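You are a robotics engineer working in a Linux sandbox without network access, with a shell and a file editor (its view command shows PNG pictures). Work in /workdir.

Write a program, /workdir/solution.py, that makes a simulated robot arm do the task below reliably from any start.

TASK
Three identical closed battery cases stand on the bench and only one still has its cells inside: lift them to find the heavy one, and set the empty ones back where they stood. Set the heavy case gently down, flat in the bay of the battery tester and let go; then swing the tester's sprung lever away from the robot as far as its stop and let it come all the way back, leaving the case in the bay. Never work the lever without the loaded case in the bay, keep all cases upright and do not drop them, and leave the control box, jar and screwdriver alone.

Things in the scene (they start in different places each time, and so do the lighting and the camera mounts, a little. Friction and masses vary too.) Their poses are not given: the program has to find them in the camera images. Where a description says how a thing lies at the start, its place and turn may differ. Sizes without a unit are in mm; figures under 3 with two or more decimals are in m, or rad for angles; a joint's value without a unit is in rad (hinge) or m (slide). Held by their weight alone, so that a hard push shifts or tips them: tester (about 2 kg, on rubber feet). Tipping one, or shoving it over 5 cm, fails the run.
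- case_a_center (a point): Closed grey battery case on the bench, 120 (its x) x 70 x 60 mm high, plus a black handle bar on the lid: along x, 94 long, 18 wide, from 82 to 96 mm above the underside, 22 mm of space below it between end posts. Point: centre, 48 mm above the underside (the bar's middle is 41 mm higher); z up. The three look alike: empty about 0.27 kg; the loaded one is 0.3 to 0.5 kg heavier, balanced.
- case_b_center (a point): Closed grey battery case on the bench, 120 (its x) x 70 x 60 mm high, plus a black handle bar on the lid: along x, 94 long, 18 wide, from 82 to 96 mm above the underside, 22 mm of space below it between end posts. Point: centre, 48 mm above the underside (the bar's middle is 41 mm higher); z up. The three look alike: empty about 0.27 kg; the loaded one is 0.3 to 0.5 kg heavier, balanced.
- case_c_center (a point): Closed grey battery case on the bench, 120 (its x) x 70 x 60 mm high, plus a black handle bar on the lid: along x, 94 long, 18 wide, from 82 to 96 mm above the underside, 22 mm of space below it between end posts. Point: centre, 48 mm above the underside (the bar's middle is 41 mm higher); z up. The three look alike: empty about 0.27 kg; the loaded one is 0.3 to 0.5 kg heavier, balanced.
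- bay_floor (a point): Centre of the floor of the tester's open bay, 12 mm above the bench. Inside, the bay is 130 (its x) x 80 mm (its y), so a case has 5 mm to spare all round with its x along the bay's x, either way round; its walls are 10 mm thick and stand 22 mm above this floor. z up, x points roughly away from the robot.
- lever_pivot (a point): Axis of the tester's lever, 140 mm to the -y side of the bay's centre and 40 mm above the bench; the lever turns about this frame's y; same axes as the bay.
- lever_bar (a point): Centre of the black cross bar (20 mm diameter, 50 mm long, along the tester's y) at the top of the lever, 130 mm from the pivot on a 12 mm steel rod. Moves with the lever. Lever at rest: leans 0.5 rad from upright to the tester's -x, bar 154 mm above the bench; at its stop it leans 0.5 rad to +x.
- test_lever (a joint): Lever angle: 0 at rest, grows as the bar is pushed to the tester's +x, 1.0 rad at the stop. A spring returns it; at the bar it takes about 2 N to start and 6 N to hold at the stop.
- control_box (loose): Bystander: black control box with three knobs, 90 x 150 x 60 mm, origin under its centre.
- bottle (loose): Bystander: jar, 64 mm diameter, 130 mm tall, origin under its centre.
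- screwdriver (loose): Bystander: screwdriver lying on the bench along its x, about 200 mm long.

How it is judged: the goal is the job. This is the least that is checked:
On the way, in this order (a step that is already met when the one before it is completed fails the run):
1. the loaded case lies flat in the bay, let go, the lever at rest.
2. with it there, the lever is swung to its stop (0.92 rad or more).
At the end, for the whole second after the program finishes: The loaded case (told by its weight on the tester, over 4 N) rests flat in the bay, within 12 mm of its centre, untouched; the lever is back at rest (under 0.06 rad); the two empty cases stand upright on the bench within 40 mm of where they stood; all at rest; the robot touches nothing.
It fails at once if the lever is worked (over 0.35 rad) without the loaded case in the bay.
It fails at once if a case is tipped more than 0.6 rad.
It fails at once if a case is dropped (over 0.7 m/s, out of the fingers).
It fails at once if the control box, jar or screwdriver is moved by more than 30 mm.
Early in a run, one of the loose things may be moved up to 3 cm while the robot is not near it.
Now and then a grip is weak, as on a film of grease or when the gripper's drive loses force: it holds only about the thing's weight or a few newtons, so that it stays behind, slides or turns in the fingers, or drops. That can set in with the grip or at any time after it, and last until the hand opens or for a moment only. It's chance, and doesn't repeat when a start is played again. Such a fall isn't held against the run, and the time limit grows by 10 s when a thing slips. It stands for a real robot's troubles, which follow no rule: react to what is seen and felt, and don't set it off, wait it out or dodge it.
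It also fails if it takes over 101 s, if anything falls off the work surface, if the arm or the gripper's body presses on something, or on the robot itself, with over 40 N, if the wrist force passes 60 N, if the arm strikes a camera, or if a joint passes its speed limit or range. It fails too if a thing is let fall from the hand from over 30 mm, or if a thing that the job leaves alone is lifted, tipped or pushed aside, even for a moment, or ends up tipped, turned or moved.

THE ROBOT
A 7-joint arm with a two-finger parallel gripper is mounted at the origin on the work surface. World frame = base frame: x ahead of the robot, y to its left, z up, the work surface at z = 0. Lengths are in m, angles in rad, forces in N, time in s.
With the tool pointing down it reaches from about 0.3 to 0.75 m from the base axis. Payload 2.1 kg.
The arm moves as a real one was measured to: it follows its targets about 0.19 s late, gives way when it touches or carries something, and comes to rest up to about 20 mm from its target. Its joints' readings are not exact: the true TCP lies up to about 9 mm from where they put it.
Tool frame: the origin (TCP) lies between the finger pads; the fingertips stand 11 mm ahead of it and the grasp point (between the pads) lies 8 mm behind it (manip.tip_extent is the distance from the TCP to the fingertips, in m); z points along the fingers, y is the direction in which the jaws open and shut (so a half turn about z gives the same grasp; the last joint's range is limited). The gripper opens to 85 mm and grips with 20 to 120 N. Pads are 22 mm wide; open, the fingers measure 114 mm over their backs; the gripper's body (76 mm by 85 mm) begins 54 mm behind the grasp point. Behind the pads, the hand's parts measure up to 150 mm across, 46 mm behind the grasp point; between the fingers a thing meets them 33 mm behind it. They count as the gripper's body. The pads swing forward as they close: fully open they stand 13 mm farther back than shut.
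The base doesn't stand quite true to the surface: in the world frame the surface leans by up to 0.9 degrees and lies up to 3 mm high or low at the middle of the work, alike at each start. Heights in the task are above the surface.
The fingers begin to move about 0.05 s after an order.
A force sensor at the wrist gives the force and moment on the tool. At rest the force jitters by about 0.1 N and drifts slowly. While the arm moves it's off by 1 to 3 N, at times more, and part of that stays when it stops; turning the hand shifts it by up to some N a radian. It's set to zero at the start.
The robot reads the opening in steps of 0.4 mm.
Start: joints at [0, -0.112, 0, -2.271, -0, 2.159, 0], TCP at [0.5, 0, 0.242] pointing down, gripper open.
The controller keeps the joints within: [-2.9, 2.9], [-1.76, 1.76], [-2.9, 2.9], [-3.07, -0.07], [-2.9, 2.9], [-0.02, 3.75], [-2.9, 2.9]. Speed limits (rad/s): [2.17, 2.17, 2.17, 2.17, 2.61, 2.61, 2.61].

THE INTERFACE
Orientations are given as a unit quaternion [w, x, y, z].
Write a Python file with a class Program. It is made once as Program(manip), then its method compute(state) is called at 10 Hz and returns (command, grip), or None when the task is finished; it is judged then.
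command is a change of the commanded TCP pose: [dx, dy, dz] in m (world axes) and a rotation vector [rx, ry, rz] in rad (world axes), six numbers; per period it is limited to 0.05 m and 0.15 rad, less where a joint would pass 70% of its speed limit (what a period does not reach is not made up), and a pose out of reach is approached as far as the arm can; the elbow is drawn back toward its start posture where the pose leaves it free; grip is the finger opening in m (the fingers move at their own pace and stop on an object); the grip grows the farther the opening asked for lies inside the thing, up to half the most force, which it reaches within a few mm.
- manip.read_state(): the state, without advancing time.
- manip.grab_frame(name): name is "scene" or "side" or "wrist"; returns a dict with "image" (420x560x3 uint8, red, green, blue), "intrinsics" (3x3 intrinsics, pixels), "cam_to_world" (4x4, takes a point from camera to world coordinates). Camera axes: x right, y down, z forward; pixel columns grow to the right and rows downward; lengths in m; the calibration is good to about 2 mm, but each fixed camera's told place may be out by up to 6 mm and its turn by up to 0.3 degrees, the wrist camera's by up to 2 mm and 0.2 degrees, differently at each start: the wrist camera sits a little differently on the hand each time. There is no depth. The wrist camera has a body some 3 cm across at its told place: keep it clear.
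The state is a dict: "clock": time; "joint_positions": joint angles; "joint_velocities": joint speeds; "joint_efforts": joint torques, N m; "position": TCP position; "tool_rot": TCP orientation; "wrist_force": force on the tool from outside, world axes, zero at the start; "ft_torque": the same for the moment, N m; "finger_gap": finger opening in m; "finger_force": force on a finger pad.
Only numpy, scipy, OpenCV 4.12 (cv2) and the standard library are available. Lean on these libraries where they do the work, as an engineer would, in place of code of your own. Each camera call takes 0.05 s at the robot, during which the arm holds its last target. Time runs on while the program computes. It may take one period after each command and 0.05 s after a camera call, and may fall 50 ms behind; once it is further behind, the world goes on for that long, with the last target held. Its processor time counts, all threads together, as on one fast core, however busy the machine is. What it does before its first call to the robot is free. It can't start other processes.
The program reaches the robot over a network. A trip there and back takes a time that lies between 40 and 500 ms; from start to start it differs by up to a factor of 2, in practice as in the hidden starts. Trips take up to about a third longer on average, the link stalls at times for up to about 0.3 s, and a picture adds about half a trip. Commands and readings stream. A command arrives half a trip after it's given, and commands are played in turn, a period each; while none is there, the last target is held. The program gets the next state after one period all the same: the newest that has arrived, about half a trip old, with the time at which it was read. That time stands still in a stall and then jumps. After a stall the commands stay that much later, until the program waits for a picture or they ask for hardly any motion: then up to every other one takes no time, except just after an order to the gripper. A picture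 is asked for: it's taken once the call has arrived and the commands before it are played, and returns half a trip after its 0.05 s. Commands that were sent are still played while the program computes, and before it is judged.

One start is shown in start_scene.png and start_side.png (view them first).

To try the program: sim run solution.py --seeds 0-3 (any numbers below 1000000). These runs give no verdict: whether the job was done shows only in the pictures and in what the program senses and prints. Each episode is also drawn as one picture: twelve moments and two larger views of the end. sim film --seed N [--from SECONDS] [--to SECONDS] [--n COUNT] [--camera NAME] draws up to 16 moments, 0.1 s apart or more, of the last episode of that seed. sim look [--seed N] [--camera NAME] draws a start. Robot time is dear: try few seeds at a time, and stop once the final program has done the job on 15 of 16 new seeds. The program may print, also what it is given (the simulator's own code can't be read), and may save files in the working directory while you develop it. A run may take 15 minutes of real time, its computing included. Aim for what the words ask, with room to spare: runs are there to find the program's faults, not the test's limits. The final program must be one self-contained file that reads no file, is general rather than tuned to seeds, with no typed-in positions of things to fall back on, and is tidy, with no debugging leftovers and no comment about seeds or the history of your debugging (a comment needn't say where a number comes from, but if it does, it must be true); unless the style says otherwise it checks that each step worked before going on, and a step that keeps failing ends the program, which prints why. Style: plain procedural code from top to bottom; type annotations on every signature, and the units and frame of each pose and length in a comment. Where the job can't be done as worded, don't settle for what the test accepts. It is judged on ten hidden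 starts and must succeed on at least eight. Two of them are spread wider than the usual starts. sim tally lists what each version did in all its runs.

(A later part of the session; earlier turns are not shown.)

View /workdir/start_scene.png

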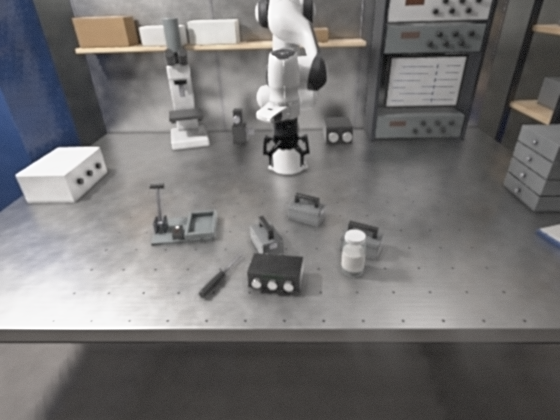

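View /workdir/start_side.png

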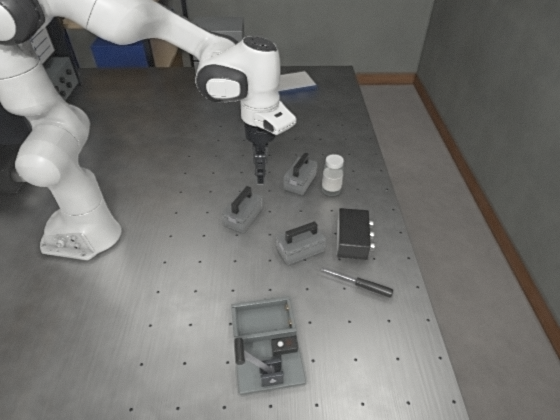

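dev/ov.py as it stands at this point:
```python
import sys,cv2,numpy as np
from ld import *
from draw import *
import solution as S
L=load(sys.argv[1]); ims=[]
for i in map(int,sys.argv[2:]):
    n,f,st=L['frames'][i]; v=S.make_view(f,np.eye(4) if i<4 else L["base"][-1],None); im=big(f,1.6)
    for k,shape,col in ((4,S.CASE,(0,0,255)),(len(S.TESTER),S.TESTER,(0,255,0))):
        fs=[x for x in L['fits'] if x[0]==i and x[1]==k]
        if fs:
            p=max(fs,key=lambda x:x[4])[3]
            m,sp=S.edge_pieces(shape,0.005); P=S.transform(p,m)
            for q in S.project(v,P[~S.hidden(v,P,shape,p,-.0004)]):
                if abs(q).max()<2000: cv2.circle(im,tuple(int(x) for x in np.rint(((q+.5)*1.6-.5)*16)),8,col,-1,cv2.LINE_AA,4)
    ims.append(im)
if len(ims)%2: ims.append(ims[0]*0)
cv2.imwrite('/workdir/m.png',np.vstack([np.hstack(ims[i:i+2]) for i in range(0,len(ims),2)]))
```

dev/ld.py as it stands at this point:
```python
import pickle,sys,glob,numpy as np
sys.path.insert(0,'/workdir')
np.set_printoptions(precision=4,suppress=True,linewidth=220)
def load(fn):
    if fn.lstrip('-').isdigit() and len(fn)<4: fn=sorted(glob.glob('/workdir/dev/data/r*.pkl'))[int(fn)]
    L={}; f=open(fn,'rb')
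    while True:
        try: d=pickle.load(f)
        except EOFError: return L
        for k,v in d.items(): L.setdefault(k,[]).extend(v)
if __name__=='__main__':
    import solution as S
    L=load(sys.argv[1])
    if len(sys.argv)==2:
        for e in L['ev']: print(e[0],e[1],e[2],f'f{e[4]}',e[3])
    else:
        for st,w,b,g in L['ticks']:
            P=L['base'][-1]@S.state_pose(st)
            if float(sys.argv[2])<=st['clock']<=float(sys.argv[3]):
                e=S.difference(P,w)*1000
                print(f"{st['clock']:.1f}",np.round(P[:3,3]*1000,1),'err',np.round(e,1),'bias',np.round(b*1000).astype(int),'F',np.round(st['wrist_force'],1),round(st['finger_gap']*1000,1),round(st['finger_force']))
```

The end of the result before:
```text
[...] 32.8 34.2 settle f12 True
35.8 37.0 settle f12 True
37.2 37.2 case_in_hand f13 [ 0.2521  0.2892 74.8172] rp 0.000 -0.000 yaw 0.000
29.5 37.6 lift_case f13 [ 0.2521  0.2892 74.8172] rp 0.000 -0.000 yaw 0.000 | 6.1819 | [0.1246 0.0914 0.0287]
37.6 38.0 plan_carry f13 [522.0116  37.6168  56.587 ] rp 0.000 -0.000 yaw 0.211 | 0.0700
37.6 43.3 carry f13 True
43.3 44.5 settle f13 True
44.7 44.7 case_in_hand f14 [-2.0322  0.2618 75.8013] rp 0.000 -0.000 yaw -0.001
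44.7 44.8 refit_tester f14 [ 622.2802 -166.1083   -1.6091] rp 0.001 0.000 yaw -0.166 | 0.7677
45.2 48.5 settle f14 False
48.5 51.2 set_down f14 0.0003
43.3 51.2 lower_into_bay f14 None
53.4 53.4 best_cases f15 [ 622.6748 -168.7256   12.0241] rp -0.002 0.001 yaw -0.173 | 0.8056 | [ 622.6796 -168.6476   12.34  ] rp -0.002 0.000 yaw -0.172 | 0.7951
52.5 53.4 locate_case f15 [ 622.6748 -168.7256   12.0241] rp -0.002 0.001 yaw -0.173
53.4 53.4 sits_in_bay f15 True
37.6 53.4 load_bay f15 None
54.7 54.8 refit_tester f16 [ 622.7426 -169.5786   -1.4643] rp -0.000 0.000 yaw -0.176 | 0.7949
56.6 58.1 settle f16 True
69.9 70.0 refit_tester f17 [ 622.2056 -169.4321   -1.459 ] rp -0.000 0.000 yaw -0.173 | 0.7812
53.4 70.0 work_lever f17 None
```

```bash
cd /workdir; wc solution.py; python3 dev/ov.py -1 7 13 14 15 16 17; python3 dev/ld.py -1 32.5 37.7;echo; python3 dev/ld.py -1 43 52; echo; python3 dev/ld.py -1 56 69
```

View /workdir/m.png

View /workdir/pics/film_4_2.png

```text
  910  5826 44894 solution.py
32.6 [421.9 245.9 122.8] err [-0.4  1.  35.9 10.6  3.3  3.4] bias [ 2  1 15  4 -9  8] F [-0.   0.   0.2] 52.0 0
32.7 [421.5 245.9 114.6] err [-0.8  1.  31.6 10.6  5.4  3.8] bias [  2   1  15   2 -10   8] F [ 0.   0.4 -0. ] 52.0 0
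32.8 [421.4 245.8 107.5] err [-0.9  0.9 25.9  9.5  6.7  5.6] bias [  2   1  15   0 -11   7] F [ 0.2 -0.   0.1] 52.0 0
32.9 [421.6 245.6 102.1] err [-0.7  0.6 20.4  8.   7.5  7.8] bias [  2   1  15  -2 -12   6] F [-0.4  0.1 -0.3] 52.0 0
33.0 [421.7 245.2  98.4] err [-0.6  0.3 16.8  6.3  7.8 10.1] bias [  2   1  15  -3 -13   5] F [-0.4  0.4 -0.3] 52.0 0
33.1 [421.8 245.   96.8] err [-0.5  0.1 15.1  4.8  7.5 12.3] bias [  2   1  15  -4 -15   3] F [-0.  -0.  -0.1] 52.0 0
33.2 [421.9 245.   96.7] err [-0.4  0.1 15.   3.8  6.4 14.3] bias [  2   1  12  -5 -16   1] F [-0.1  0.1  0.2] 52.0 0
33.3 [422.1 245.   96.7] err [-0.2  0.1 15.   2.9  4.9 14.7] bias [  2   1  10  -6 -17  -2] F [-0.1 -0.  -0. ] 52.0 0
33.4 [422.5 245.2  96.6] err [ 0.2  0.3 15.   2.   2.7 13.6] bias [  2   1   7  -6 -18  -4] F [-0.2  0.1  0.2] 52.0 0
33.5 [422.8 245.4  95.6] err [ 0.5  0.5 13.9  1.4  0.5 11.6] bias [  2   1   4  -6 -18  -7] F [0.  0.1 0.5] 52.0 0
33.6 [422.9 245.3  93.4] err [ 0.6  0.4 11.7  0.7 -0.8  9.2] bias [  2   1   2  -7 -18  -9] F [-0.2  0.3  0.2] 52.0 0
33.7 [422.8 245.2  90.5] err [ 0.5  0.3  8.8  0.  -1.3  6.8] bias [  2   1   0  -7 -18 -10] F [-0.1 -0.1  0. ] 52.0 0
33.8 [422.7 245.1  87.6] err [ 0.4  0.2  5.9 -0.6 -1.2  4.5] bias [  2   1  -2  -7 -18 -12] F [-0.1  0.1  0.3] 52.0 0
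33.9 [422.6 245.   84.9] err [ 0.3  0.1  3.2 -1.  -0.9  2.6] bias [  2   1  -3  -7 -18 -12] F [-0.4  0.1  0. ] 52.0 0
34.0 [422.6 245.   82.8] err [ 0.3  0.   1.1 -1.2 -0.6  1. ] bias [  2   1  -3  -7 -18 -13] F [ 0.4 -0.5 -0.1] 52.0 0
34.1 [422.5 244.9  81.2] err [ 0.2  0.  -0.5 -1.3 -0.2 -0.1] bias [  2   0  -4  -6 -18 -13] F [0.3 0.1 0.3] 52.0 0
34.2 [422.5 244.9  80.2] err [ 0.2 -0.  -1.5 -1.5 -0.1 -0.8] bias [  2   0  -3  -6 -18 -13] F [ 0.2  0.1 -0.1] 52.0 0
34.3 [422.5 244.9  79.7] err [ 0.2 -0.1 -2.  -1.6 -0.1 -1. ] bias [  2   0  -3  -6 -18 -13] F [ 0.1  0.1 -0.1] 52.0 0
34.4 [422.6 244.8  79.6] err [ 0.3 -0.1 -2.1 -1.7 -0.2 -1. ] bias [  2   0  -3  -6 -18 -13] F [0.1 0.  0.3] 52.0 0
34.5 [422.6 244.8  79.6] err [ 0.3 -0.1 -2.1 -1.7 -0.5 -1. ] bias [  2   0  -3  -6 -18 -13] F [0.2 0.  0.1] 52.0 0
34.6 [422.7 244.8  79.6] err [ 0.4 -0.1 -2.1 -1.9 -0.6 -0.9] bias [  2   0  -3  -6 -18 -13] F [ 0.1  0.3 -0.1] 45.0 0
34.7 [422.7 244.8  79.6] err [ 0.4 -0.1 -2.1 -2.  -0.7 -0.9] bias [  2   0  -3  -6 -18 -13] F [ 0.1 -0.   0. ] 30.1 0
34.8 [422.7 245.4  79.9] err [ 0.4  0.4 -1.8 -1.7 -1.9 -0.3] bias [  2   0  -3  -6 -18 -13] F [ 0.5  0.6 -2.2] 17.2 59
34.9 [422.9 245.2  79.8] err [ 0.6  0.3 -1.9 -1.7 -2.3 -0.9] bias [  2   0  -3  -6 -18 -13] F [-0.3 -0.4  1.6] 17.2 60
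35.0 [422.9 245.2  79.8] err [ 0.6  0.3 -1.9 -1.8 -2.3 -0.9] bias [  2   0  -3  -6 -18 -13] F [-0.4  0.1  1.2] 17.2 60
35.1 [422.9 245.2  79.8] err [ 0.6  0.3 -3.4 -1.9 -2.4 -0.8] bias [  2   0  -3  -6 -17 -13] F [-0.3 -0.2  1.2] 17.2 60
35.2 [422.9 245.2  79.8] err [ 0.6  0.3 -7.5 -2.  -2.4 -0.7] bias [  2   0  -3  -5 -17 -13] F [-0.5  0.1  1.3] 17.2 60
35.3 [422.9 245.2  79.8] err [  0.6   0.3 -13.3  -2.1  -2.5  -0.6] bias [  2   0  -3  -5 -16 -13] F [-0.4 -0.   1.4] 17.2 60
35.4 [422.9 245.2  79.8] err [  0.6   0.3 -19.9  -2.2  -2.6  -0.6] bias [  1   0  -3  -5 -16 -12] F [-0.2  0.2  0.7] 17.2 60
35.5 [422.9 245.3  79.9] err [  0.6   0.4 -26.4  -2.1  -2.8  -0.4] bias [  1   0  -3  -4 -15 -12] F [-0.   0.5 -2.7] 17.2 59
35.6 [422.9 245.6  80.2] err [  0.6   0.7 -31.9  -1.9  -3.2   0.2] bias [  1   0  -3  -4 -15 -12] F [-0.3  0.  -5.7] 17.2 59
35.7 [423.2 245.7  81. ] err [  0.9   0.8 -35.1  -1.4  -4.3   0.2] bias [  1   0  -3  -4 -14 -12] F [ 0.3  0.5 -6.6] 17.2 59
35.8 [423.3 245.4  83.9] err [  1.    0.5 -33.8  -1.9  -4.6  -0.2] bias [  1   0  -3  -3 -14 -12] F [ 0.5  0.1 -6.3] 17.2 59
35.9 [423.4 245.1  88.6] err [  1.1   0.1 -29.1  -2.4  -5.3  -0.5] bias [  1   0  -3  -3 -13 -12] F [ 0.2  0.3 -6.1] 17.2 59
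36.0 [423.7 244.9  93.3] err [  1.4  -0.  -24.4  -2.4  -6.9  -0.7] bias [  1   0  -3  -3 -12 -12] F [-0.   0.2 -5.8] 17.2 59
36.1 [424.  244.9  96.5] err [  1.7  -0.1 -21.2  -2.1  -8.3  -0.9] bias [  1   0  -3  -2 -11 -12] F [ 0.   0.3 -5.8] 17.2 59
36.2 [424.  244.8  97.6] err [  1.7  -0.2 -20.1  -2.2  -8.6  -1. ] bias [  1   0   0  -2  -9 -12] F [-0.1  0.4 -6. ] 17.2 59
36.3 [423.8 244.5  97.6] err [  1.5  -0.4 -20.1  -2.9  -7.7  -1.2] bias [  0   0   4  -2  -8 -12] F [-0.1  0.5 -6.3] 17.2 59
36.4 [423.4 244.   97.7] err [  1.1  -0.9 -20.   -4.2  -5.8  -1.4] bias [  0   0   7  -1  -6 -12] F [-0.1  0.4 -6.4] 17.2 59
36.5 [422.8 243.5  99. ] err [  0.5  -1.4 -18.7  -5.8  -3.9  -1.5] bias [  0   0  11   0  -5 -11] F [ 0.1 -0.2 -6.5] 17.2 59
36.6 [422.4 243.2 101.8] err [  0.1  -1.7 -15.8  -6.9  -3.1  -1.5] bias [  0   0  14   1  -5 -11] F [ 0.3  0.2 -6.5] 17.2 59
36.7 [422.1 243.  105.6] err [ -0.2  -2.  -12.1  -7.6  -3.2  -1.3] bias [  0   1  17   2  -4 -11] F [-0.   0.1 -5.9] 17.2 59
36.8 [421.9 242.9 109.5] err [-0.4 -2.  -8.2 -7.5 -3.6 -1.8] bias [  0   1  19   3  -4 -11] F [ 0.2  0.3 -6.2] 17.2 59
36.9 [421.6 243.  113.1] err [-0.7 -1.9 -4.6 -6.8 -4.  -2.9] bias [  0   1  20   5  -3 -10] F [ 0.4 -0.1 -6.3] 17.2 59
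37.0 [421.4 243.2 116. ] err [-0.9 -1.7 -1.7 -5.8 -4.1 -4.2] bias [  0   2  21   6  -2 -10] F [-0.   0.5 -6. ] 17.2 59
37.3 [420.8 243.7 120. ] err [-1.5 -1.2  2.3 -3.4 -3.6 -7.1] bias [  0   2  21   6  -2 -10] F [ 0.3  0.3 -6.2] 17.2 59
37.4 [420.7 243.8 120.1] err [-1.6 -1.2  2.4 -3.3 -3.5 -7.3] bias [  0   2  21   6  -2 -10] F [ 0.2  0.3 -6.1] 17.2 59
37.5 [420.7 243.7 120.1] err [-1.6 -1.2  2.4 -3.4 -3.3 -7.4] bias [  0   2  21   6  -2 -10] F [ 0.1  0.4 -6.3] 17.2 59
37.6 [420.7 243.6 120.1] err [-1.6 -1.3  2.4 -3.5 -3.3 -7.5] bias [  0   2  21   6  -2 -10] F [ 0.2  0.2 -6.1] 17.2 59

43.1 [ 614.3 -165.   193.9] err [-6.9  4.2 49.8  7.2 19.3 10. ] bias [ 6  0 21 17 -4 10] F [-0.6  0.1 -4.3] 17.2 59
43.2 [ 615.5 -165.9  182.3] err [-5.6  3.3 48.1  7.2 23.   9. ] bias [ 7  0 21 16 -7  8] F [ 0.3 -0.5 -4.6] 17.2 59
43.3 [ 617.9 -167.2  167.7] err [-3.3  2.1 37.4  5.9 23.8  7.6] bias [  8  -1  21  15 -11   7] F [ 0.1 -0.3 -5.3] 17.2 59
43.4 [ 620.  -168.4  152.9] err [-1.2  0.8 22.6  4.1 23.9  6.5] bias [  8  -1  21  14 -16   5] F [ 0.6 -0.1 -7.2] 17.2 59
43.5 [ 621.4 -169.4  141.4] err [ 0.3 -0.2 11.1  2.7 23.7  6.1] bias [  8  -1  21  13 -20   4] F [ 0.4 -0.1 -7.6] 17.2 59
43.6 [ 622.6 -170.   135.6] err [ 1.5 -0.8  5.3  2.4 21.6  5.7] bias [  8  -1  21  13 -24   3] F [ 0.4 -0.3 -7.1] 17.2 59
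43.7 [ 623.8 -170.3  134.8] err [ 2.6 -1.   4.5  2.9 17.   5.3] bias [  8  -1  20  12 -28   2] F [-0.2  0.2 -5.5] 17.2 59
43.8 [ 625.3 -170.6  135.2] err [ 4.2 -1.4  4.9  3.1 11.   4.9] bias [  7  -1  19  12 -31   1] F [ 0.3 -0.  -5.8] 17.2 59
43.9 [ 626.5 -170.8  135.3] err [ 5.3 -1.5  5.   3.6  6.   4.6] bias [  7   0  19  11 -33   0] F [ 0.1 -0.2 -5.8] 17.2 59
44.0 [ 627.2 -170.8  134.7] err [ 6.  -1.5  4.4  4.3  1.9  4.3] bias [  6   0  18  10 -34   0] F [ 0.1 -0.2 -5.9] 17.2 59
44.1 [ 627.1 -170.6  133.4] err [ 6.  -1.3  3.1  5.2 -0.9  4. ] bias [  5   0  17  10 -34  -1] F [ 0.5 -0.2 -6. ] 17.2 59
44.2 [ 626.7 -170.2  131.9] err [ 5.6 -1.   1.6  6.3 -2.6  3.8] bias [  4   0  16   9 -34  -2] F [ 0.1 -0.4 -6.1] 17.2 59
44.3 [ 626.1 -169.8  130.3] err [ 5.  -0.6  0.   7.5 -3.5  3.6] bias [  3   1  16   8 -33  -3] F [ 0.1  0.1 -5.8] 17.2 59
44.4 [ 625.5 -169.4  128.9] err [ 4.3 -0.1 -1.4  8.8 -4.   3.5] bias [  2   1  16   6 -33  -3] F [ 0.2  0.  -6.1] 17.2 59
44.5 [ 624.9 -169.   127.8] err [ 3.8  0.3 -2.5 10.  -4.2  3.4] bias [  1   1  16   5 -32  -4] F [-0.1  0.1 -5.9] 17.2 59
44.9 [ 623.1 -167.8  127.8] err [ 1.4  1.  -0.3 13.7 -5.   3.5] bias [  1   0  16   3 -31  -4] F [-0.2  0.  -5.8] 17.2 59
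45.0 [ 623.  -167.7  128. ] err [ 0.3  0.   4.7 13.8 -5.3  4.4] bias [  0   0  16   0 -30  -5] F [-0.  -0.2 -5.9] 17.2 59
45.1 [ 623.  -167.4  127.5] err [-0.9 -0.7  9.1 14.  -6.   5.6] bias [  0   0  16  -2 -30  -5] F [ 0.2 -0.2 -5.6] 17.2 59
45.2 [ 622.6 -166.5  126.1] err [-1.8 -0.3  9.9 14.3 -7.   7.1] bias [  0   0  16  -5 -28  -6] F [-0.  -0.4 -5.8] 17.2 59
45.3 [ 621.6 -165.2  123.8] err [-2.7  1.   7.6 13.6 -7.1  8.6] bias [  0   0  16  -7 -27  -7] F [ 0.1  0.4 -6.1] 17.2 59
45.4 [ 620.4 -164.   121.6] err [-3.9  2.2  5.4 11.9 -5.9  8.9] bias [  0   0  16  -9 -26  -8] F [-0.1  0.3 -6.4] 17.2 59
45.5 [ 619.6 -163.2  120.3] err [-4.7  3.   4.1  9.7 -4.2  8.5] bias [  0   0  16 -12 -25 -10] F [-0.2 -0.  -6.4] 17.2 59
45.6 [ 619.4 -163.   120. ] err [-4.9  3.2  3.8  7.4 -3.   7.7] bias [  0  -1  16 -13 -24 -11] F [ 0.2 -0.3 -6.2] 17.2 59
45.7 [ 619.4 -163.1  119.9] err [-4.9  3.1  3.7  5.1 -2.4  6.3] bias [  1  -1  15 -15 -24 -12] F [ 0.1 -0.3 -5.9] 17.2 59
45.8 [ 619.3 -163.2  119.9] err [-5.   3.   3.7  3.2 -1.9  4.8] bias [  2  -2  14 -15 -23 -14] F [ 0.  -0.1 -6.1] 17.2 59
45.9 [ 619.3 -163.5  119.9] err [-5.1  2.7  3.7  1.8 -1.4  3.4] bias [  3  -3  14 -16 -23 -14] F [ 0.1 -0.2 -6.1] 17.2 59
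46.0 [ 619.2 -163.8  119.6] err [-5.1  2.4  3.4  0.7 -1.2  2.1] bias [  4  -3  13 -16 -23 -15] F [ 0.2 -0.2 -5.8] 17.2 59
46.1 [ 619.2 -164.1  118.9] err [-5.2  2.1  2.7  0.  -0.9  1.1] bias [  5  -3  12 -16 -22 -15] F [ 0.  -0.2 -5.9] 17.2 59
46.2 [ 619.1 -164.4  118. ] err [-5.2  1.8  1.8 -0.4 -0.5  0.3] bias [  6  -4  12 -16 -22 -16] F [ 0.1 -0.  -5.8] 17.2 59
46.3 [ 619.1 -164.6  117.1] err [-5.3  1.6  0.9 -0.6 -0.2 -0.2] bias [  7  -4  12 -16 -22 -16] F [ 0.1 -0.2 -6.2] 17.2 59
46.4 [ 619.  -164.8  116.2] err [-5.3  1.4 -0.  -0.6  0.1 -0.6] bias [  8  -4  12 -16 -22 -16] F [-0.  -0.1 -5.9] 17.2 59
46.5 [ 619.  -164.8  115.5] err [-5.3  1.4 -0.7 -0.5  0.3 -0.7] bias [  8  -5  12 -16 -22 -15] F [ 0.1  0.  -5.8] 17.2 59
46.6 [ 619.3 -164.9  115.1] err [-5.   1.3 -1.1 -0.4  0.4 -0.7] bias [  9  -5  12 -16 -22 -15] F [-0.1 -0.3 -6.3] 17.2 59
46.7 [ 620.2 -165.1  115.1] err [-4.2  1.1 -1.1 -0.5 -0.4 -0.6] bias [ 10  -5  12 -16 -22 -15] F [-0.1  0.1 -6.2] 17.2 59
46.8 [ 621.3 -165.4  115.2] err [-3.1  0.8 -1.  -0.8 -1.6 -0.5] bias [ 11  -5  12 -16 -22 -15] F [-0.1 -0.2 -5.9] 17.2 59
46.9 [ 622.5 -165.7  115.3] err [-1.9  0.5 -0.9 -1.1 -3.  -0.3] bias [ 12  -5  12 -16 -22 -15] F [ 0.2 -0.2 -5.9] 17.2 59
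47.0 [ 623.6 -166.   115.4] err [-0.7  0.2 -0.8 -1.4 -4.3 -0.2] bias [ 12  -5  12 -16 -21 -15] F [ 0.2 -0.2 -6.1] 17.2 59
47.1 [ 624.6 -166.2  115.5] err [ 0.2 -0.1 -0.7 -1.6 -5.4 -0.1] bias [ 12  -6  13 -15 -21 -15] F [-0.  -0.1 -6.2] 17.2 59
47.2 [ 625.3 -166.5  115.5] err [ 1.  -0.3 -0.7 -1.8 -6.2 -0. ] bias [ 12  -6  13 -15 -20 -15] F [-0.1 -0.2 -6.3] 17.2 59
47.3 [ 625.9 -166.6  115.5] err [ 1.6 -0.4 -0.7 -1.9 -6.9  0.1] bias [ 12  -5  13 -15 -19 -15] F [-0.  -0.1 -6.2] 17.2 59
47.4 [ 626.3 -166.7  115.6] err [ 2.  -0.5 -0.6 -2.  -7.3  0.1] bias [ 11  -5  13 -14 -17 -15] F [-0.1 -0.1 -6.1] 17.2 59
47.5 [ 626.6 -166.8  115.6] err [ 2.2 -0.6 -0.6 -2.1 -7.6  0.2] bias [ 11  -5  13 -14 -16 -15] F [-0.1 -0.2 -6. ] 17.2 59
47.6 [ 626.6 -166.8  115.6] err [ 2.3 -0.6 -0.6 -2.1 -7.7  0.2] bias [ 11  -5  13 -14 -15 -15] F [-0.2 -0.3 -6. ] 17.2 59
47.7 [ 626.7 -166.8  115.6] err [ 2.3 -0.6 -0.6 -2.  -7.7  0.2] bias [ 10  -5  13 -13 -14 -15] F [ 0.  -0.  -6.1] 17.2 59
47.8 [ 626.7 -166.8  115.6] err [ 2.3 -0.6 -0.6 -2.  -7.7  0.2] bias [ 10  -5  13 -13 -12 -15] F [-0.1 -0.3 -6.1] 17.2 59
47.9 [ 626.7 -166.8  115.6] err [ 2.3 -0.6 -0.6 -2.  -7.6  0.2] bias [ 10  -5  13 -13 -11 -15] F [ 0.2 -0.  -6.1] 17.2 59
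48.0 [ 626.6 -166.8  115.6] err [ 2.3 -0.6 -0.6 -2.  -7.6  0.2] bias [  9  -5  14 -12 -10 -15] F [-0.1 -0.2 -6. ] 17.2 59
48.1 [ 626.6 -166.8  115.5] err [ 2.3 -0.6 -0.7 -1.9 -7.6  0.1] bias [  9  -5  14 -12  -8 -15] F [-0.1 -0.1 -6. ] 17.2 59
48.2 [ 626.6 -166.8  115.5] err [ 2.3 -0.6 -0.7 -1.9 -7.6  0.1] bias [  8  -5  14 -12  -7 -15] F [ 0.1 -0.1 -6. ] 17.2 59
48.3 [ 626.6 -166.8  115.5] err [ 2.3 -0.6 -0.7 -1.9 -7.6  0.1] bias [  8  -5  14 -11  -6 -15] F [ 0.1 -0.  -6. ] 17.2 59
48.4 [ 626.6 -166.8  115.5] err [ 2.3 -0.6 -0.7 -1.9 -7.5  0.1] bias [  7  -4  14 -11  -4 -15] F [-0.1 -0.2 -6.2] 17.2 59
48.5 [ 626.6 -166.8  115.5] err [ 2.3 -0.6 -0.7 -1.9 -7.5  0.1] bias [  7  -4  14 -11  -3 -15] F [-0.  -0.3 -6. ] 17.2 59
48.6 [ 626.6 -166.7  115.5] err [ 2.3 -0.5  1.3 -1.9 -7.5  0.1] bias [  7  -4  14 -10  -2 -15] F [ 0.1 -0.1 -6.2] 17.2 59
48.7 [ 626.6 -166.7  115.5] err [ 2.3 -0.5  3.3 -1.9 -7.5  0.1] bias [  6  -4  14 -10   0 -15] F [ 0.  0. -6.] 17.2 59
48.8 [ 626.6 -166.7  115.3] err [ 2.2 -0.5  5.1 -1.8 -7.2  0.1] bias [  6  -4  14 -10   1 -15] F [-0.  -0.  -5.9] 17.2 59
48.9 [ 626.2 -166.7  114.4] err [ 1.9 -0.5  6.2 -1.4 -5.9 -0. ] bias [  5  -4  14  -9   2 -15] F [ 0.  -0.  -5.9] 17.2 59
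49.0 [ 625.7 -166.5  112.8] err [ 1.3 -0.3  6.6 -0.8 -3.4 -0.1] bias [  5  -4  14  -9   3 -15] F [-0.1  0.3 -5.9] 17.2 59
49.1 [ 624.9 -166.4  110.7] err [ 0.6 -0.2  6.5 -0.  -0.2 -0.1] bias [  5  -4  14  -9   4 -15] F [-0.3  0.  -5.8] 17.2 59
49.2 [ 624.1 -166.2  108.5] err [-0.2 -0.   6.3  0.7  3.2 -0.1] bias [  5  -4  14  -9   4 -15] F [ 0.   0.1 -5.9] 17.2 59
49.3 [ 623.4 -166.1  106.5] err [-0.9  0.1  6.3  1.5  6.3 -0.2] bias [  5  -4  14  -9   3 -15] F [ 0.2  0.  -6.2] 17.2 59
49.4 [ 622.7 -165.9  104.6] err [-1.6  0.3  6.4  2.2  9.2 -0.2] bias [  5  -4  14  -9   2 -15] F [ 0.  -0.2 -6. ] 17.2 59
49.5 [ 622.1 -165.8  102.8] err [-2.3  0.4  6.7  2.8 11.9 -0.3] bias [  5  -4  14 -10   1 -15] F [ 0.2 -0.3 -6.3] 17.2 59
49.6 [ 621.4 -165.6  101.1] err [-2.9  0.6  7.   3.5 14.5 -0.3] bias [  6  -4  14 -10  -1 -15] F [ 0.4  0.1 -5.7] 17.2 59
49.7 [ 620.8 -165.5   99.5] err [-3.5  0.7  7.3  4.1 17.  -0.3] bias [  6  -4  14 -11  -4 -15] F [ 0.3  0.4 -6.1] 17.2 59
49.8 [ 620.3 -165.4   97.8] err [-4.1  0.8  7.6  4.7 19.3 -0.4] bias [  7  -4  14 -11  -7 -15] F [-0.1  0.2 -6.1] 17.2 59
49.9 [ 620.5 -165.4   96.1] err [-3.9  0.8  7.9  4.5 18.8 -0.4] bias [  8  -4  14 -12 -10 -15] F [ 0.3 -0.2 -6.1] 17.2 59
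50.0 [ 621.2 -165.6   94.3] err [-3.2  0.6  8.1  3.7 16.5 -0.4] bias [  8  -4  14 -13 -14 -15] F [ 0.1 -0.1 -5.6] 17.2 59
50.1 [ 622.  -165.9   92.3] err [-2.3  0.3  8.1  2.8 13.6 -0.4] bias [  9  -5  14 -14 -16 -15] F [ 0.1 -0.3 -6. ] 17.2 59
50.2 [ 623.  -166.1   90.2] err [-1.4  0.1  8.   1.9 10.5 -0.4] bias [  9  -5  14 -14 -19 -15] F [ 0.  -0.3 -6. ] 17.2 59
50.3 [ 623.8 -166.3   88.2] err [-0.5 -0.1  8.   1.   7.6 -0.4] bias [  9  -5  14 -15 -21 -15] F [-0.1 -0.  -5.6] 17.2 59
50.4 [ 624.7 -166.4   86.8] err [ 0.4 -0.2  8.6  0.1  4.6 -0.3] bias [  9  -5  14 -15 -21 -15] F [-0.7  0.2 -3.2] 17.2 59
50.5 [ 625.  -166.5   86.8] err [ 0.7 -0.3 10.6 -0.7  3.7 -0.6] bias [  9  -5  14 -15 -21 -15] F [-0.8  0.5 -3. ] 17.2 59
50.6 [ 625.2 -166.5   86.7] err [ 0.9 -0.3 12.5 -0.9  3.1 -1. ] bias [  9  -5  14 -15 -21 -15] F [-0.8  0.5 -2.1] 17.2 59
50.7 [ 625.3 -166.6   86.7] err [ 1.  -0.4 14.5 -1.1  2.5 -1.2] bias [  9  -5  14 -15 -21 -15] F [-1.3  0.7 -1. ] 17.2 59
50.8 [ 625.5 -166.5   86.6] err [ 1.2 -0.3 16.4 -1.4  2.1 -1.4] bias [  9  -5  14 -15 -21 -15] F [-1.4  0.7  0. ] 17.2 60
< truncated lines 127-149 >
...-3.9 -1.   5.9] bias [ -3   4  12   5 -21  19] F [ 0.2 -0.4  0. ] 18.0 0
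57.1 [ 491.8 -284.4  166.8] err [-6.7  5.3 14.2 -2.9 -1.6  5.5] bias [ -2   3   9   6 -20  18] F [ 0.1 -0.2  0.1] 18.0 0
57.2 [ 491.9 -284.4  166.5] err [-6.6  5.2 13.8 -2.1 -2.3  4.9] bias [ -1   2   7   6 -20  17] F [-0.  -0.1  0.1] 18.0 0
57.3 [ 492.1 -284.7  165.1] err [-6.3  4.9 12.5 -1.5 -2.9  4.1] bias [  0   1   4   6 -20  16] F [-0.1 -0.3  0.3] 18.0 0
57.4 [ 492.4 -285.1  162.6] err [-6.1  4.5 10.  -1.1 -2.9  3.2] bias [  2   0   2   7 -19  15] F [ 0.4 -0.5  0.2] 18.0 0
57.5 [ 492.6 -285.5  159.6] err [-5.9  4.1  6.9 -0.6 -2.5  2.4] bias [  3  -1   0   7 -19  15] F [0.3 0.2 0.2] 18.0 0
57.6 [ 492.7 -285.9  156.5] err [-5.7  3.8  3.8 -0.3 -1.8  1.8] bias [  4  -2  -1   7 -18  14] F [-0.  -0.1  0.2] 18.0 0
57.7 [ 492.9 -286.2  153.7] err [-5.6  3.5  1.1 -0.  -1.1  1.5] bias [  5  -2  -2   7 -18  14] F [ 0.1 -0.3  0. ] 18.0 0
57.8 [ 493.2 -286.5  151.8] err [-5.2  3.1 -0.9  0.3 -0.5  1.3] bias [  6  -3  -2   7 -18  14] F [-0.3 -0.1  0.3] 18.0 0
57.9 [ 494.  -287.1  150.7] err [-4.5  2.6 -2.   0.5 -0.2  1.2] bias [  7  -3  -2   7 -18  13] F [-0.4  0.   0.3] 18.0 0
58.0 [ 495.1 -287.7  150.2] err [-3.4  1.9 -2.4  0.4 -0.4  1.1] bias [  7  -4  -1   7 -18  13] F [-0.2 -0.1  0. ] 18.0 0
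58.1 [ 496.3 -288.5  150.2] err [-2.2  1.2 -2.4 -0.  -1.4  1.1] bias [  8  -4  -1   7 -18  13] F [-0.1  0.1 -0.2] 18.0 0
58.2 [ 497.5 -289.1  150.4] err [-3.   0.9  8.  -0.6 -2.6  1.1] bias [  8  -4   0   7 -17  13] F [-0.1  0.  -0.2] 18.0 0
58.3 [ 498.5 -289.7  150.6] err [-3.1  0.5  7.3 -1.  -3.7  1.1] bias [  8  -5   0   7 -17  13] F [-0.2 -0.2  0.2] 18.0 0
58.4 [ 499.3 -289.9  148.8] err [-4.3  0.6  4.1 -0.9 -3.5  1.4] bias [  8  -4   0   7 -16  12] F [-0.3  0.1  0.6] 18.0 0
58.5 [ 500.  -290.   145.1] err [-6.1  1.  -1.4  0.2 -1.4  2.1] bias [  8  -4   1   7 -16  12] F [-0.1 -0.3 -0. ] 18.0 0
58.6 [ 501.5 -290.2  143. ] err [-7.9  1.3 -5.6  1.1  0.1  3. ] bias [  8  -4   1   7 -15  12] F [-0.3  0.1 -0.3] 18.0 0
58.7 [ 504.4 -291.2  143.6] err [-8.8  1.1 -7.4 -0.4 -2.8  4.2] bias [  8  -4   1   7 -15  11] F [-0.3  0.5 -0.3] 18.0 0
58.8 [ 508.4 -292.4  145.8] err [-9.4  0.7 -7.7 -3.4 -8.4  5.8] bias [  8  -4   1   7 -15  11] F [-0.6  0.3  0. ] 18.0 0
58.9 [ 512.8 -293.6  148.3] err [-10.    0.4  -7.7  -6.9 -14.9   7.8] bias [  8  -4   1   8 -13  10] F [-0.3  0.6 -0.3] 18.0 0
59.0 [ 515.9 -294.3  150.1] err [-12.4   0.6  -8.5  -7.3 -16.3   9.3] bias [  8  -4   1   9 -11   8] F [-2.8  0.4 -0.8] 18.0 1
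59.1 [ 517.5 -294.6  151.1] err [-16.9   1.4  -9.8  -4.5 -11.9  10.1] bias [ 8 -3  1 10 -8  7] F [-3.   0.6 -0.8] 18.0 1
59.2 [ 520.8 -295.3  153.1] err [-20.    1.9 -10.   -2.3  -8.9  12. ] bias [ 8 -3  1 11 -6  5] F [-3.3  0.5 -1. ] 18.0 1
59.3 [ 525.4 -296.1  155.7] err [-22.1   2.3  -9.2  -0.2  -6.5  14.5] bias [ 8 -3  2 11 -4  3] F [-3.3  0.6 -0.4] 18.0 1
59.4 [ 530.8 -297.1  158.4] err [-23.7   2.5  -8.    1.8  -4.4  17.4] bias [ 8 -3  2 11 -3  0] F [-3.4 -0.  -0.7] 18.0 2
59.5 [ 536.8 -298.2  161. ] err [-24.8   2.7  -6.5   3.7  -2.6  19.7] bias [ 8 -2  3 11 -2 -3] F [-3.2  0.4 -0.5] 18.0 2
59.6 [ 543.1 -299.3  163.4] err [-25.6   2.8  -4.8   5.4  -1.3  18.9] bias [ 8 -2  3 10 -2 -6] F [-3.8  0.4 -0.3] 18.0 2
59.7 [ 549.7 -300.5  165.5] err [-26.2   2.9  -3.1   6.9  -0.5  16.4] bias [  8  -2   4  10  -2 -10] F [-3.5  0.1 -0. ] 18.0 2
59.8 [ 556.4 -301.6  167.2] err [-26.4   3.   -1.2   8.3  -0.1  13.1] bias [  8  -2   4   8  -2 -12] F [-3.9 -0.2 -0. ] 18.0 2
59.9 [ 563.3 -302.8  168.6] err [-26.3   3.1   0.6   9.4  -0.2   9.8] bias [  8  -2   4   7  -2 -15] F [-4.1  0.5  0.8] 18.0 2
60.0 [ 570.1 -303.9  169.5] err [-25.8   3.1   2.3  10.4  -0.7   6.8] bias [  8  -2   4   5  -2 -16] F [-4.1  0.8  0.7] 18.0 2
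60.1 [ 576.9 -305.1  170.1] err [-25.    3.    3.9  11.   -1.3   4.2] bias [  8  -2   4   3  -1 -18] F [-4.6  0.9  1. ] 18.0 2
60.2 [ 583.6 -306.2  170.3] err [-23.8   2.9   5.3  10.9  -2.1   2.1] bias [  8  -2   3   2  -1 -18] F [-4.6  0.7  1.6] 18.0 2
60.3 [ 590.2 -307.2  170.1] err [-22.2   2.7   6.5  10.5  -3.1   0.4] bias [  8  -2   3   0  -1 -19] F [-4.8 -0.   1.8] 18.0 2
60.4 [ 596.5 -308.3  169.6] err [-20.3   2.5   7.4  10.   -4.2  -1. ] bias [  8  -1   2  -2   0 -19] F [-4.6  0.   2.7] 18.0 2
60.5 [ 602.4 -309.2  168.9] err [-18.1   2.1   7.9   9.3  -5.5  -2.1] bias [  8  -1   2  -4   0 -19] F [-4.2  0.7  3.3] 18.0 2
60.6 [ 607.8 -310.1  168. ] err [-15.6   1.8   8.1   8.7  -6.7  -2.9] bias [  8  -1   1  -6   1 -18] F [-4.3  0.2  3.5] 18.0 2
60.7 [ 612.7 -310.9  166.9] err [-12.9   1.4   7.9   7.7  -7.7  -3.3] bias [  8  -1   0  -7   3 -18] F [-4.3  0.3  3.9] 18.0 2
60.8 [ 617.  -311.6  165.8] err [-9.9  0.9  7.3  6.1 -8.2 -3.3] bias [  8  -1  -1  -8   4 -17] F [-3.9 -0.2  4.5] 18.0 2
60.9 [ 620.6 -312.2  164.7] err [-6.8  0.4  6.5  4.3 -8.5 -3. ] bias [  8  -1  -1 -10   5 -17] F [-4.1  0.2  4.4] 18.0 2
61.0 [ 623.3 -312.6  163.6] err [-4.1  0.   5.3  3.  -8.1 -2.5] bias [  8  -1  -1 -10   5 -17] F [-4.2  0.5  4.4] 18.0 2
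61.1 [ 625.  -312.6  162.1] err [-2.4  0.1  3.9  2.4 -6.8 -1.9] bias [  8  -1  -1 -10   5 -17] F [-4.   0.3  4. ] 18.0 2
61.2 [ 625.9 -312.4  160.9] err [-1.5  0.2  2.6  2.4 -5.7 -1.5] bias [  8  -1  -1 -10   5 -17] F [-3.8  0.4  3.9] 18.0 2
61.3 [ 626.3 -312.4  160.2] err [-1.   0.3  2.   2.6 -5.1 -1.3] bias [  8  -1  -1 -10   5 -17] F [-3.8  0.9  4. ] 18.0 2
61.4 [ 626.4 -312.4  160.2] err [-1.9  0.4  2.2  2.7 -4.9 -1.3] bias [  8  -1  -1 -10   5 -17] F [-3.9  0.6  4. ] 18.0 2
61.5 [ 626.4 -312.4  160.2] err [-3.   0.6  2.6  2.8 -4.5 -1.2] bias [  8  -1  -1 -10   5 -17] F [-3.8  0.5  4. ] 18.0 2
61.6 [ 626.5 -312.4  160.2] err [-3.9  0.7  2.9  3.  -4.2 -1.3] bias [  8  -1  -1 -10   5 -17] F [-4.2  0.7  4. ] 18.0 2
61.7 [ 626.9 -312.5  160.1] err [-4.4  0.9  3.   3.2 -3.8 -1.2] bias [  8  -1  -1 -10   5 -17] F [-4.   0.5  3.8] 18.0 2
61.8 [ 627.7 -312.6  159.8] err [-4.6  0.9  3.   3.2 -3.7 -1.2] bias [  8  -1  -1 -10   5 -17] F [-4.3  0.8  3.7] 18.0 2
61.9 [ 628.6 -312.7  159.5] err [-4.7  0.9  3.   3.3 -3.6 -1.2] bias [  8  -1  -1 -10   5 -17] F [-4.2  1.   3.9] 18.0 2
62.0 [ 629.5 -312.9  159.1] err [-4.7  0.9  2.9  3.3 -3.4 -1.2] bias [  8  -1  -1 -10   5 -17] F [-4.   0.7  3.9] 18.0 2
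62.1 [ 630.5 -313.1  158.7] err [-4.8  1.   2.9  3.3 -3.2 -1.2] bias [  8  -1  -1 -10   5 -17] F [-3.9  0.8  3.6] 18.0 2
62.2 [ 631.4 -313.2  158.4] err [-4.8  1.   2.8  3.4 -3.  -1.1] bias [  8  -1  -1 -10   5 -17] F [-4.   0.6  3.7] 18.0 2
62.3 [ 632.4 -313.4  158. ] err [-4.9  1.   2.7  3.5 -2.7 -1.1] bias [  8  -1  -1 -10   5 -17] F [-3.9  0.8  3.6] 18.0 2
62.4 [ 633.3 -313.5  157.6] err [-4.9  1.   2.6  3.6 -2.4 -1.1] bias [  8  -1  -1 -10   5 -17] F [-4.1  0.8  3.6] 18.0 2
62.5 [ 634.2 -313.7  157.2] err [-5.   1.   2.6  3.6 -2.1 -1. ] bias [  8  -1  -1 -10   5 -17] F [-4.1  0.8  3.6] 18.0 2
62.6 [ 635.1 -313.8  156.8] err [-5.1  1.1  2.5  3.7 -1.8 -1. ] bias [  8  -1  -1 -10   5 -17] F [-4.6  0.9  3.7] 18.0 2
62.7 [ 636.  -314.   156.4] err [-5.2  1.1  2.4  3.9 -1.5 -1. ] bias [  8  -1  -1 -10   5 -17] F [-4.5  0.6  3.5] 18.0 2
62.8 [ 636.9 -314.1  156. ] err [-5.2  1.1  2.3  4.  -1.1 -1. ] bias [  8  -1  -1 -10   5 -17] F [-4.3  0.8  3.5] 18.0 2
62.9 [ 637.8 -314.3  155.6] err [-5.3  1.1  2.2  4.1 -0.7 -0.9] bias [  8  -1  -1 -10   5 -17] F [-5.   0.9  3.9] 18.0 3
63.0 [ 637.8 -314.3  155.7] err [-6.3  1.3  2.5  4.9  2.  -0.7] bias [  8  -1  -1 -10   5 -17] F [-5.2  1.3  3.8] 18.0 3
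63.1 [ 637.9 -314.3  155.7] err [-7.2  1.4  2.8  5.7  4.  -0.7] bias [  8  -1  -1 -10   5 -17] F [-5.8  1.4  4.6] 18.0 3
63.2 [ 638.  -314.4  155.7] err [-8.1  1.6  3.1  6.5  6.1 -0.6] bias [  8  -1  -1 -10   5 -17] F [-6.3  1.2  4.6] 18.0 3
63.3 [ 638.  -314.4  155.7] err [-9.   1.7  3.4  7.1  8.2 -0.6] bias [  8  -1  -1 -10   5 -17] F [-6.8  1.5  4.7] 18.0 3
63.4 [ 638.1 -314.4  155.7] err [-9.9  1.9  3.7  7.8 10.3 -0.6] bias [  8  -1  -1 -10   5 -17] F [-7.1  1.7  5. ] 18.0 4
63.5 [ 638.2 -314.4  155.7] err [-10.8   2.    4.    8.5  12.4  -0.5] bias [  8  -1  -1 -10   5 -17] F [-7.5  1.6  5.3] 18.0 4
63.6 [ 638.3 -314.5  155.7] err [-11.8   2.2   4.3   9.2  14.6  -0.5] bias [  8  -1  -1 -10   5 -17] F [-7.9  1.6  5.7] 18.0 4
63.7 [ 638.3 -314.5  155.7] err [-12.7   2.3   4.6   9.9  16.7  -0.5] bias [  8  -1  -1 -10   5 -17] F [-8.4  1.4  5.8] 18.0 4
63.8 [ 638.4 -314.5  155.7] err [-13.6   2.5   4.9  10.6  18.9  -0.4] bias [  8  -1  -1 -10   5 -17] F [-9.   1.9  6.2] 18.0 5
63.9 [ 638.5 -314.5  155.7] err [-14.5   2.6   5.2  11.3  21.1  -0.4] bias [  8  -1  -1 -10   5 -17] F [-9.4  1.9  6.3] 18.0 5
64.0 [ 638.6 -314.6  155.7] err [-15.4   2.8   5.5  11.9  23.3  -0.4] bias [  8  -1  -1 -10   5 -17] F [-10.1   2.3   6.5] 18.0 5
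64.1 [ 638.6 -314.6  155.7] err [-15.3   2.8   5.5  12.6  25.5  -0.4] bias [  8  -1  -1 -10   5 -17] F [-10.4   2.4   6.6] 18.0 5
64.2 [ 638.7 -314.6  155.7] err [-15.3   2.7   5.5  13.3  27.6  -0.4] bias [  8  -1  -1 -10   5 -17] F [-10.8   2.3   7.1] 18.0 6
64.3 [ 638.7 -314.6  155.7] err [-15.2   2.7   5.5  13.9  29.2  -0.4] bias [  8  -1  -1 -10   5 -17] F [-11.1   2.4   7.1] 18.0 6
64.4 [ 638.7 -314.6  155.7] err [-15.2   2.7   5.5  14.2  29.9  -0.4] bias [  8  -1  -1 -10   5 -17] F [-11.3   2.6   7.2] 18.0 6
64.5 [ 638.7 -314.6  155.7] err [-13.3   2.3   4.9  14.3  30.2  -0.4] bias [  8  -1  -1 -10   5 -17] F [-11.1   2.5   7. ] 18.0 6
64.6 [ 638.7 -314.6  155.7] err [-8.3  1.5  3.4 14.3 30.3 -0.4] bias [  8  -1  -1 -10   5 -17] F [-11.    2.6   7. ] 18.0 6
64.7 [ 638.7 -314.6  155.7] err [-1.9  0.3  1.5 14.3 30.3 -0.4] bias [  8  -1  -1 -10   5 -17] F [-10.9   2.4   7. ] 18.0 6
64.8 [ 638.7 -314.7  155.7] err [ 4.5 -0.8 -0.5 14.3 30.3 -0.3] bias [  8  -1  -1 -10   5 -17] F [-10.9   2.4   7.3] 18.0 6
64.9 [ 638.6 -314.6  155.7] err [ 9.2 -1.6 -2.  14.3 30.6 -0.3] bias [  8  -1  -1 -10   5 -17] F [-9.5  2.1  7.6] 18.0 5
65.0 [ 637.9 -314.4  155.9] err [10.5 -1.8 -2.4 14.1 30.4 -0.3] bias [  8  -1  -1 -10   5 -17] F [-5.2 -0.1  4. ] 18.0 3
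65.1 [ 637.7 -314.3  155.9] err [11.  -1.8 -2.7 11.9 26.1 -0.4] bias [  8  -1  -1 -10   5 -17] F [-3.8 -0.1  4.1] 18.0 2
65.2 [ 636.8 -314.1  156.3] err [12.  -2.  -3.1 10.  22.6 -0.7] bias [  8  -1  -1 -10   5 -17] F [-4.1 -0.2  4.3] 18.0 2
65.3 [ 635.4 -313.8  156.9] err [13.6 -2.2 -3.6  9.4 21.6 -1.3] bias [  8  -1  -1 -10   5 -17] F [-4.1 -0.2  3.8] 18.0 2
65.4 [ 633.9 -313.6  157.6] err [16.2 -2.7 -4.4  9.2 21.3 -1.9] bias [  8  -1  -1 -10   5 -17] F [-4.1 -0.1  4.1] 18.0 2
65.5 [ 632.  -313.3  158.3] err [19.5 -3.3 -5.3  9.  20.9 -2.8] bias [  8  -1  -1 -10   5 -17] F [-3.5 -0.5  3.8] 18.0 2
65.6 [ 629.5 -312.9  159.4] err [23.  -4.  -5.8  8.8 20.6 -3.9] bias [  8  -1  -1 -10   5 -17] F [-3.9 -0.2  4. ] 18.0 2
65.7 [ 625.9 -312.3  160.6] err [26.2 -4.6 -5.9  8.7 20.4 -5.5] bias [  8  -1  -1 -10   5 -17] F [-3.6 -0.   4. ] 18.0 2
65.8 [ 621.4 -311.5  162.1] err [29.2 -5.2 -5.6  8.6 20.3 -7.5] bias [  8  -1  -1 -10   5 -17] F [-2.7  0.1  4.3] 18.0 2
65.9 [ 615.9 -310.5  163.7] err [ 31.7  -5.6  -4.7   8.6  20.2 -10. ] bias [  8  -1  -1 -10   5 -17] F [-2.8 -0.1  4.1] 18.0 2
66.0 [ 609.5 -309.4  165.1] err [ 33.7  -6.   -3.4   8.5  20.2 -12.9] bias [  8  -1  -1 -10   5 -17] F [-2.8  0.2  4.1] 18.0 2
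66.1 [ 602.3 -308.1  166.2] err [ 35.1  -6.3  -2.    8.6  20.6 -16.2] bias [  8  -1  -1 -10   5 -17] F [-3.4  0.   3.5] 18.0 2
66.2 [ 594.3 -306.6  166.6] err [ 35.9  -6.3  -0.5   8.8  21.2 -19.7] bias [  8  -1  -1 -10   5 -17] F [-3.   0.3  3.7] 18.0 2
66.3 [ 586.  -304.9  166.5] err [ 36.2  -6.2   1.    8.9  21.7 -23.5] bias [  8  -1  -1 -10   5 -17] F [-3.7 -0.1  3.5] 18.0 2
66.4 [ 577.3 -303.3  165.9] err [ 35.9  -6.    2.6   9.   22.2 -27.5] bias [  8  -1  -1 -10   5 -17] F [-3.5 -0.1  4.1] 18.0 2
66.5 [ 568.4 -301.6  164.8] err [ 35.   -5.7   4.2   9.1  22.8 -31.7] bias [  8  -1  -1 -10   5 -17] F [-4.1 -0.2  3.7] 18.0 2
66.6 [ 559.5 -299.9  163.2] err [ 33.6  -5.4   5.6   8.9  23.5 -35.7] bias [  8  -1  -1 -10   5 -17] F [-4.   0.5  4.2] 18.0 2
66.7 [ 550.7 -298.4  161.1] err [ 31.5  -5.1   6.9   8.7  24.1 -38. ] bias [  8  -1  -1 -10   5 -17] F [-4.1  0.2  4.1] 18.0 2
66.8 [ 542.1 -296.8  158.4] err [ 29.   -4.6   7.6   8.9  24.9 -39. ] bias [  8  -1  -1 -10   5 -17] F [-4.3  0.6  4.3] 18.0 2
66.9 [ 533.8 -295.4  155.3] err [ 26.1  -4.1   7.7   9.2  25.9 -39.3] bias [  8  -1  -1 -10   5 -17] F [-4.9 -0.   4.4] 18.0 2
67.0 [ 526.2 -294.   151.7] err [ 22.8  -3.5   7.2   9.5  27.1 -39.5] bias [  8  -1  -1 -10   5 -17] F [-5.2 -0.   4.3] 18.0 2
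67.1 [ 519.2 -292.8  148. ] err [ 19.4  -2.9   6.2   9.8  28.2 -39.5] bias [  8  -1  -1 -10   5 -17] F [-5.1 -0.2  3.9] 18.0 3
67.2 [ 513.5 -291.8  144.3] err [ 16.2  -2.4   4.5   9.6  28.3 -39.7] bias [  8  -1  -1 -10   5 -17] F [-1.6 -0.   0.2] 18.0 0
67.3 [ 512.2 -291.3  139.8] err [ 16.6  -2.2   1.4   5.1  20.5 -39.8] bias [  8  -1  -1 -10   5 -17] F [-0.  -0.1  0.1] 18.0 0
67.4 [ 510.3 -290.3  135.6] err [ 15.2  -1.3  -2.4   3.8  18.4 -39.7] bias [  8  -1  -1 -10   5 -17] F [-0.3 -0.2 -0.2] 18.0 0
67.5 [ 508.6 -289.4  132.6] err [ 13.5  -0.4  -5.4   3.6  18.1 -39.4] bias [  8  -1  -1 -10   5 -17] F [-0.4 -0.2 -0.5] 18.0 0
67.6 [ 507.6 -288.9  131. ] err [ 12.5   0.1  -7.    3.5  18.1 -39.2] bias [  8  -1  -1 -10   5 -17] F [-0.1  0.  -0.1] 18.0 0
67.7 [ 507.3 -288.7  130.4] err [ 12.2   0.3  -7.6   3.4  17.9 -39.1] bias [  8  -1  -1 -10   5 -17] F [-0.1 -0.  -0.1] 18.0 0
67.8 [ 507.3 -288.8  130.4] err [ 12.2   0.3  -7.6   3.2  17.6 -39.1] bias [  8  -1  -1 -10   5 -17] F [-0.1 -0.2  0.3] 18.0 0
67.9 [ 507.4 -288.8  130.4] err [ 12.3   0.2 -12.1   3.1  17.4 -39.1] bias [  8  -1  -1 -10   5 -17] F [ 0.1 -0.2  0.1] 18.0 0
68.0 [ 507.4 -288.8  130.4] err [ 12.3   0.2 -23.1   3.1  17.3 -39.1] bias [  8  -1  -1 -10   5 -17] F [-0.1 -0.1 -0. ] 18.0 0
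68.1 [ 507.7 -289.   131.4] err [ 12.6   0.1 -36.6   2.3  15.8 -39.1] bias [  8  -1  -1 -10   5 -17] F [-0.3  0.1 -0.3] 18.0 0
68.2 [ 509.  -289.7  135.5] err [ 14.   -0.6 -46.9  -1.    9.4 -39.1] bias [  8  -1  -1 -10   5 -17] F [ 0.3 -0.3 -0.8] 18.0 0
68.3 [ 510.5 -290.3  144.3] err [ 15.4  -1.3 -49.3  -5.4   0.5 -39. ] bias [  8  -1  -1 -10   5 -17] F [ 1.4  0.1 -0.6] 18.0 0
68.4 [ 510.1 -289.8  157. ] err [ 15.   -0.8 -41.   -6.7  -3.4 -39. ] bias [  8  -1  -1 -10   5 -17] F [ 0.5 -0.5 -0.5] 18.0 0
68.5 [ 509.5 -289.1  171.7] err [ 10.5  -2.2 -28.5  -7.4  -6.6 -38.8] bias [  8  -1  -1 -10   5 -17] F [-0.2 -0.3  0.1] 18.0 0
68.6 [ 509.1 -288.6  184.2] err [ -0.6  -7.5 -22.2  -8.7 -10.4 -38.7] bias [  8  -1  -1 -10   5 -17] F [-0.1  0.1  1. ] 25.0 0
68.7 [ 509.  -288.1  191.5] err [-16.4 -15.6 -23.9  -9.4 -12.7 -38.2] bias [  8  -1  -1 -10   5 -17] F [-0.9 -0.2  0.6] 39.9 0
68.8 [ 512.  -285.9  195.8] err [-32.5 -23.8 -30.6  -8.1 -12.7 -32.6] bias [  8  -1  -1 -10   5 -17] F [-0.9 -0.9 -1.2] 54.7 0
68.9 [ 519.2 -280.   202.6] err [-46.  -29.2 -35.7  -5.8 -13.2 -18.9] bias [  8  -1  -1 -10   5 -17] F [-0.8 -0.  -0.7] 69.2 0
69.0 [ 532.4 -270.6  213.2] err [-53.6 -31.2 -37.   -3.6 -15.5  -9.2] bias [  8  -1  -1 -10   5 -17] F [-0.1 -0.4  0.4] 82.5 0
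```

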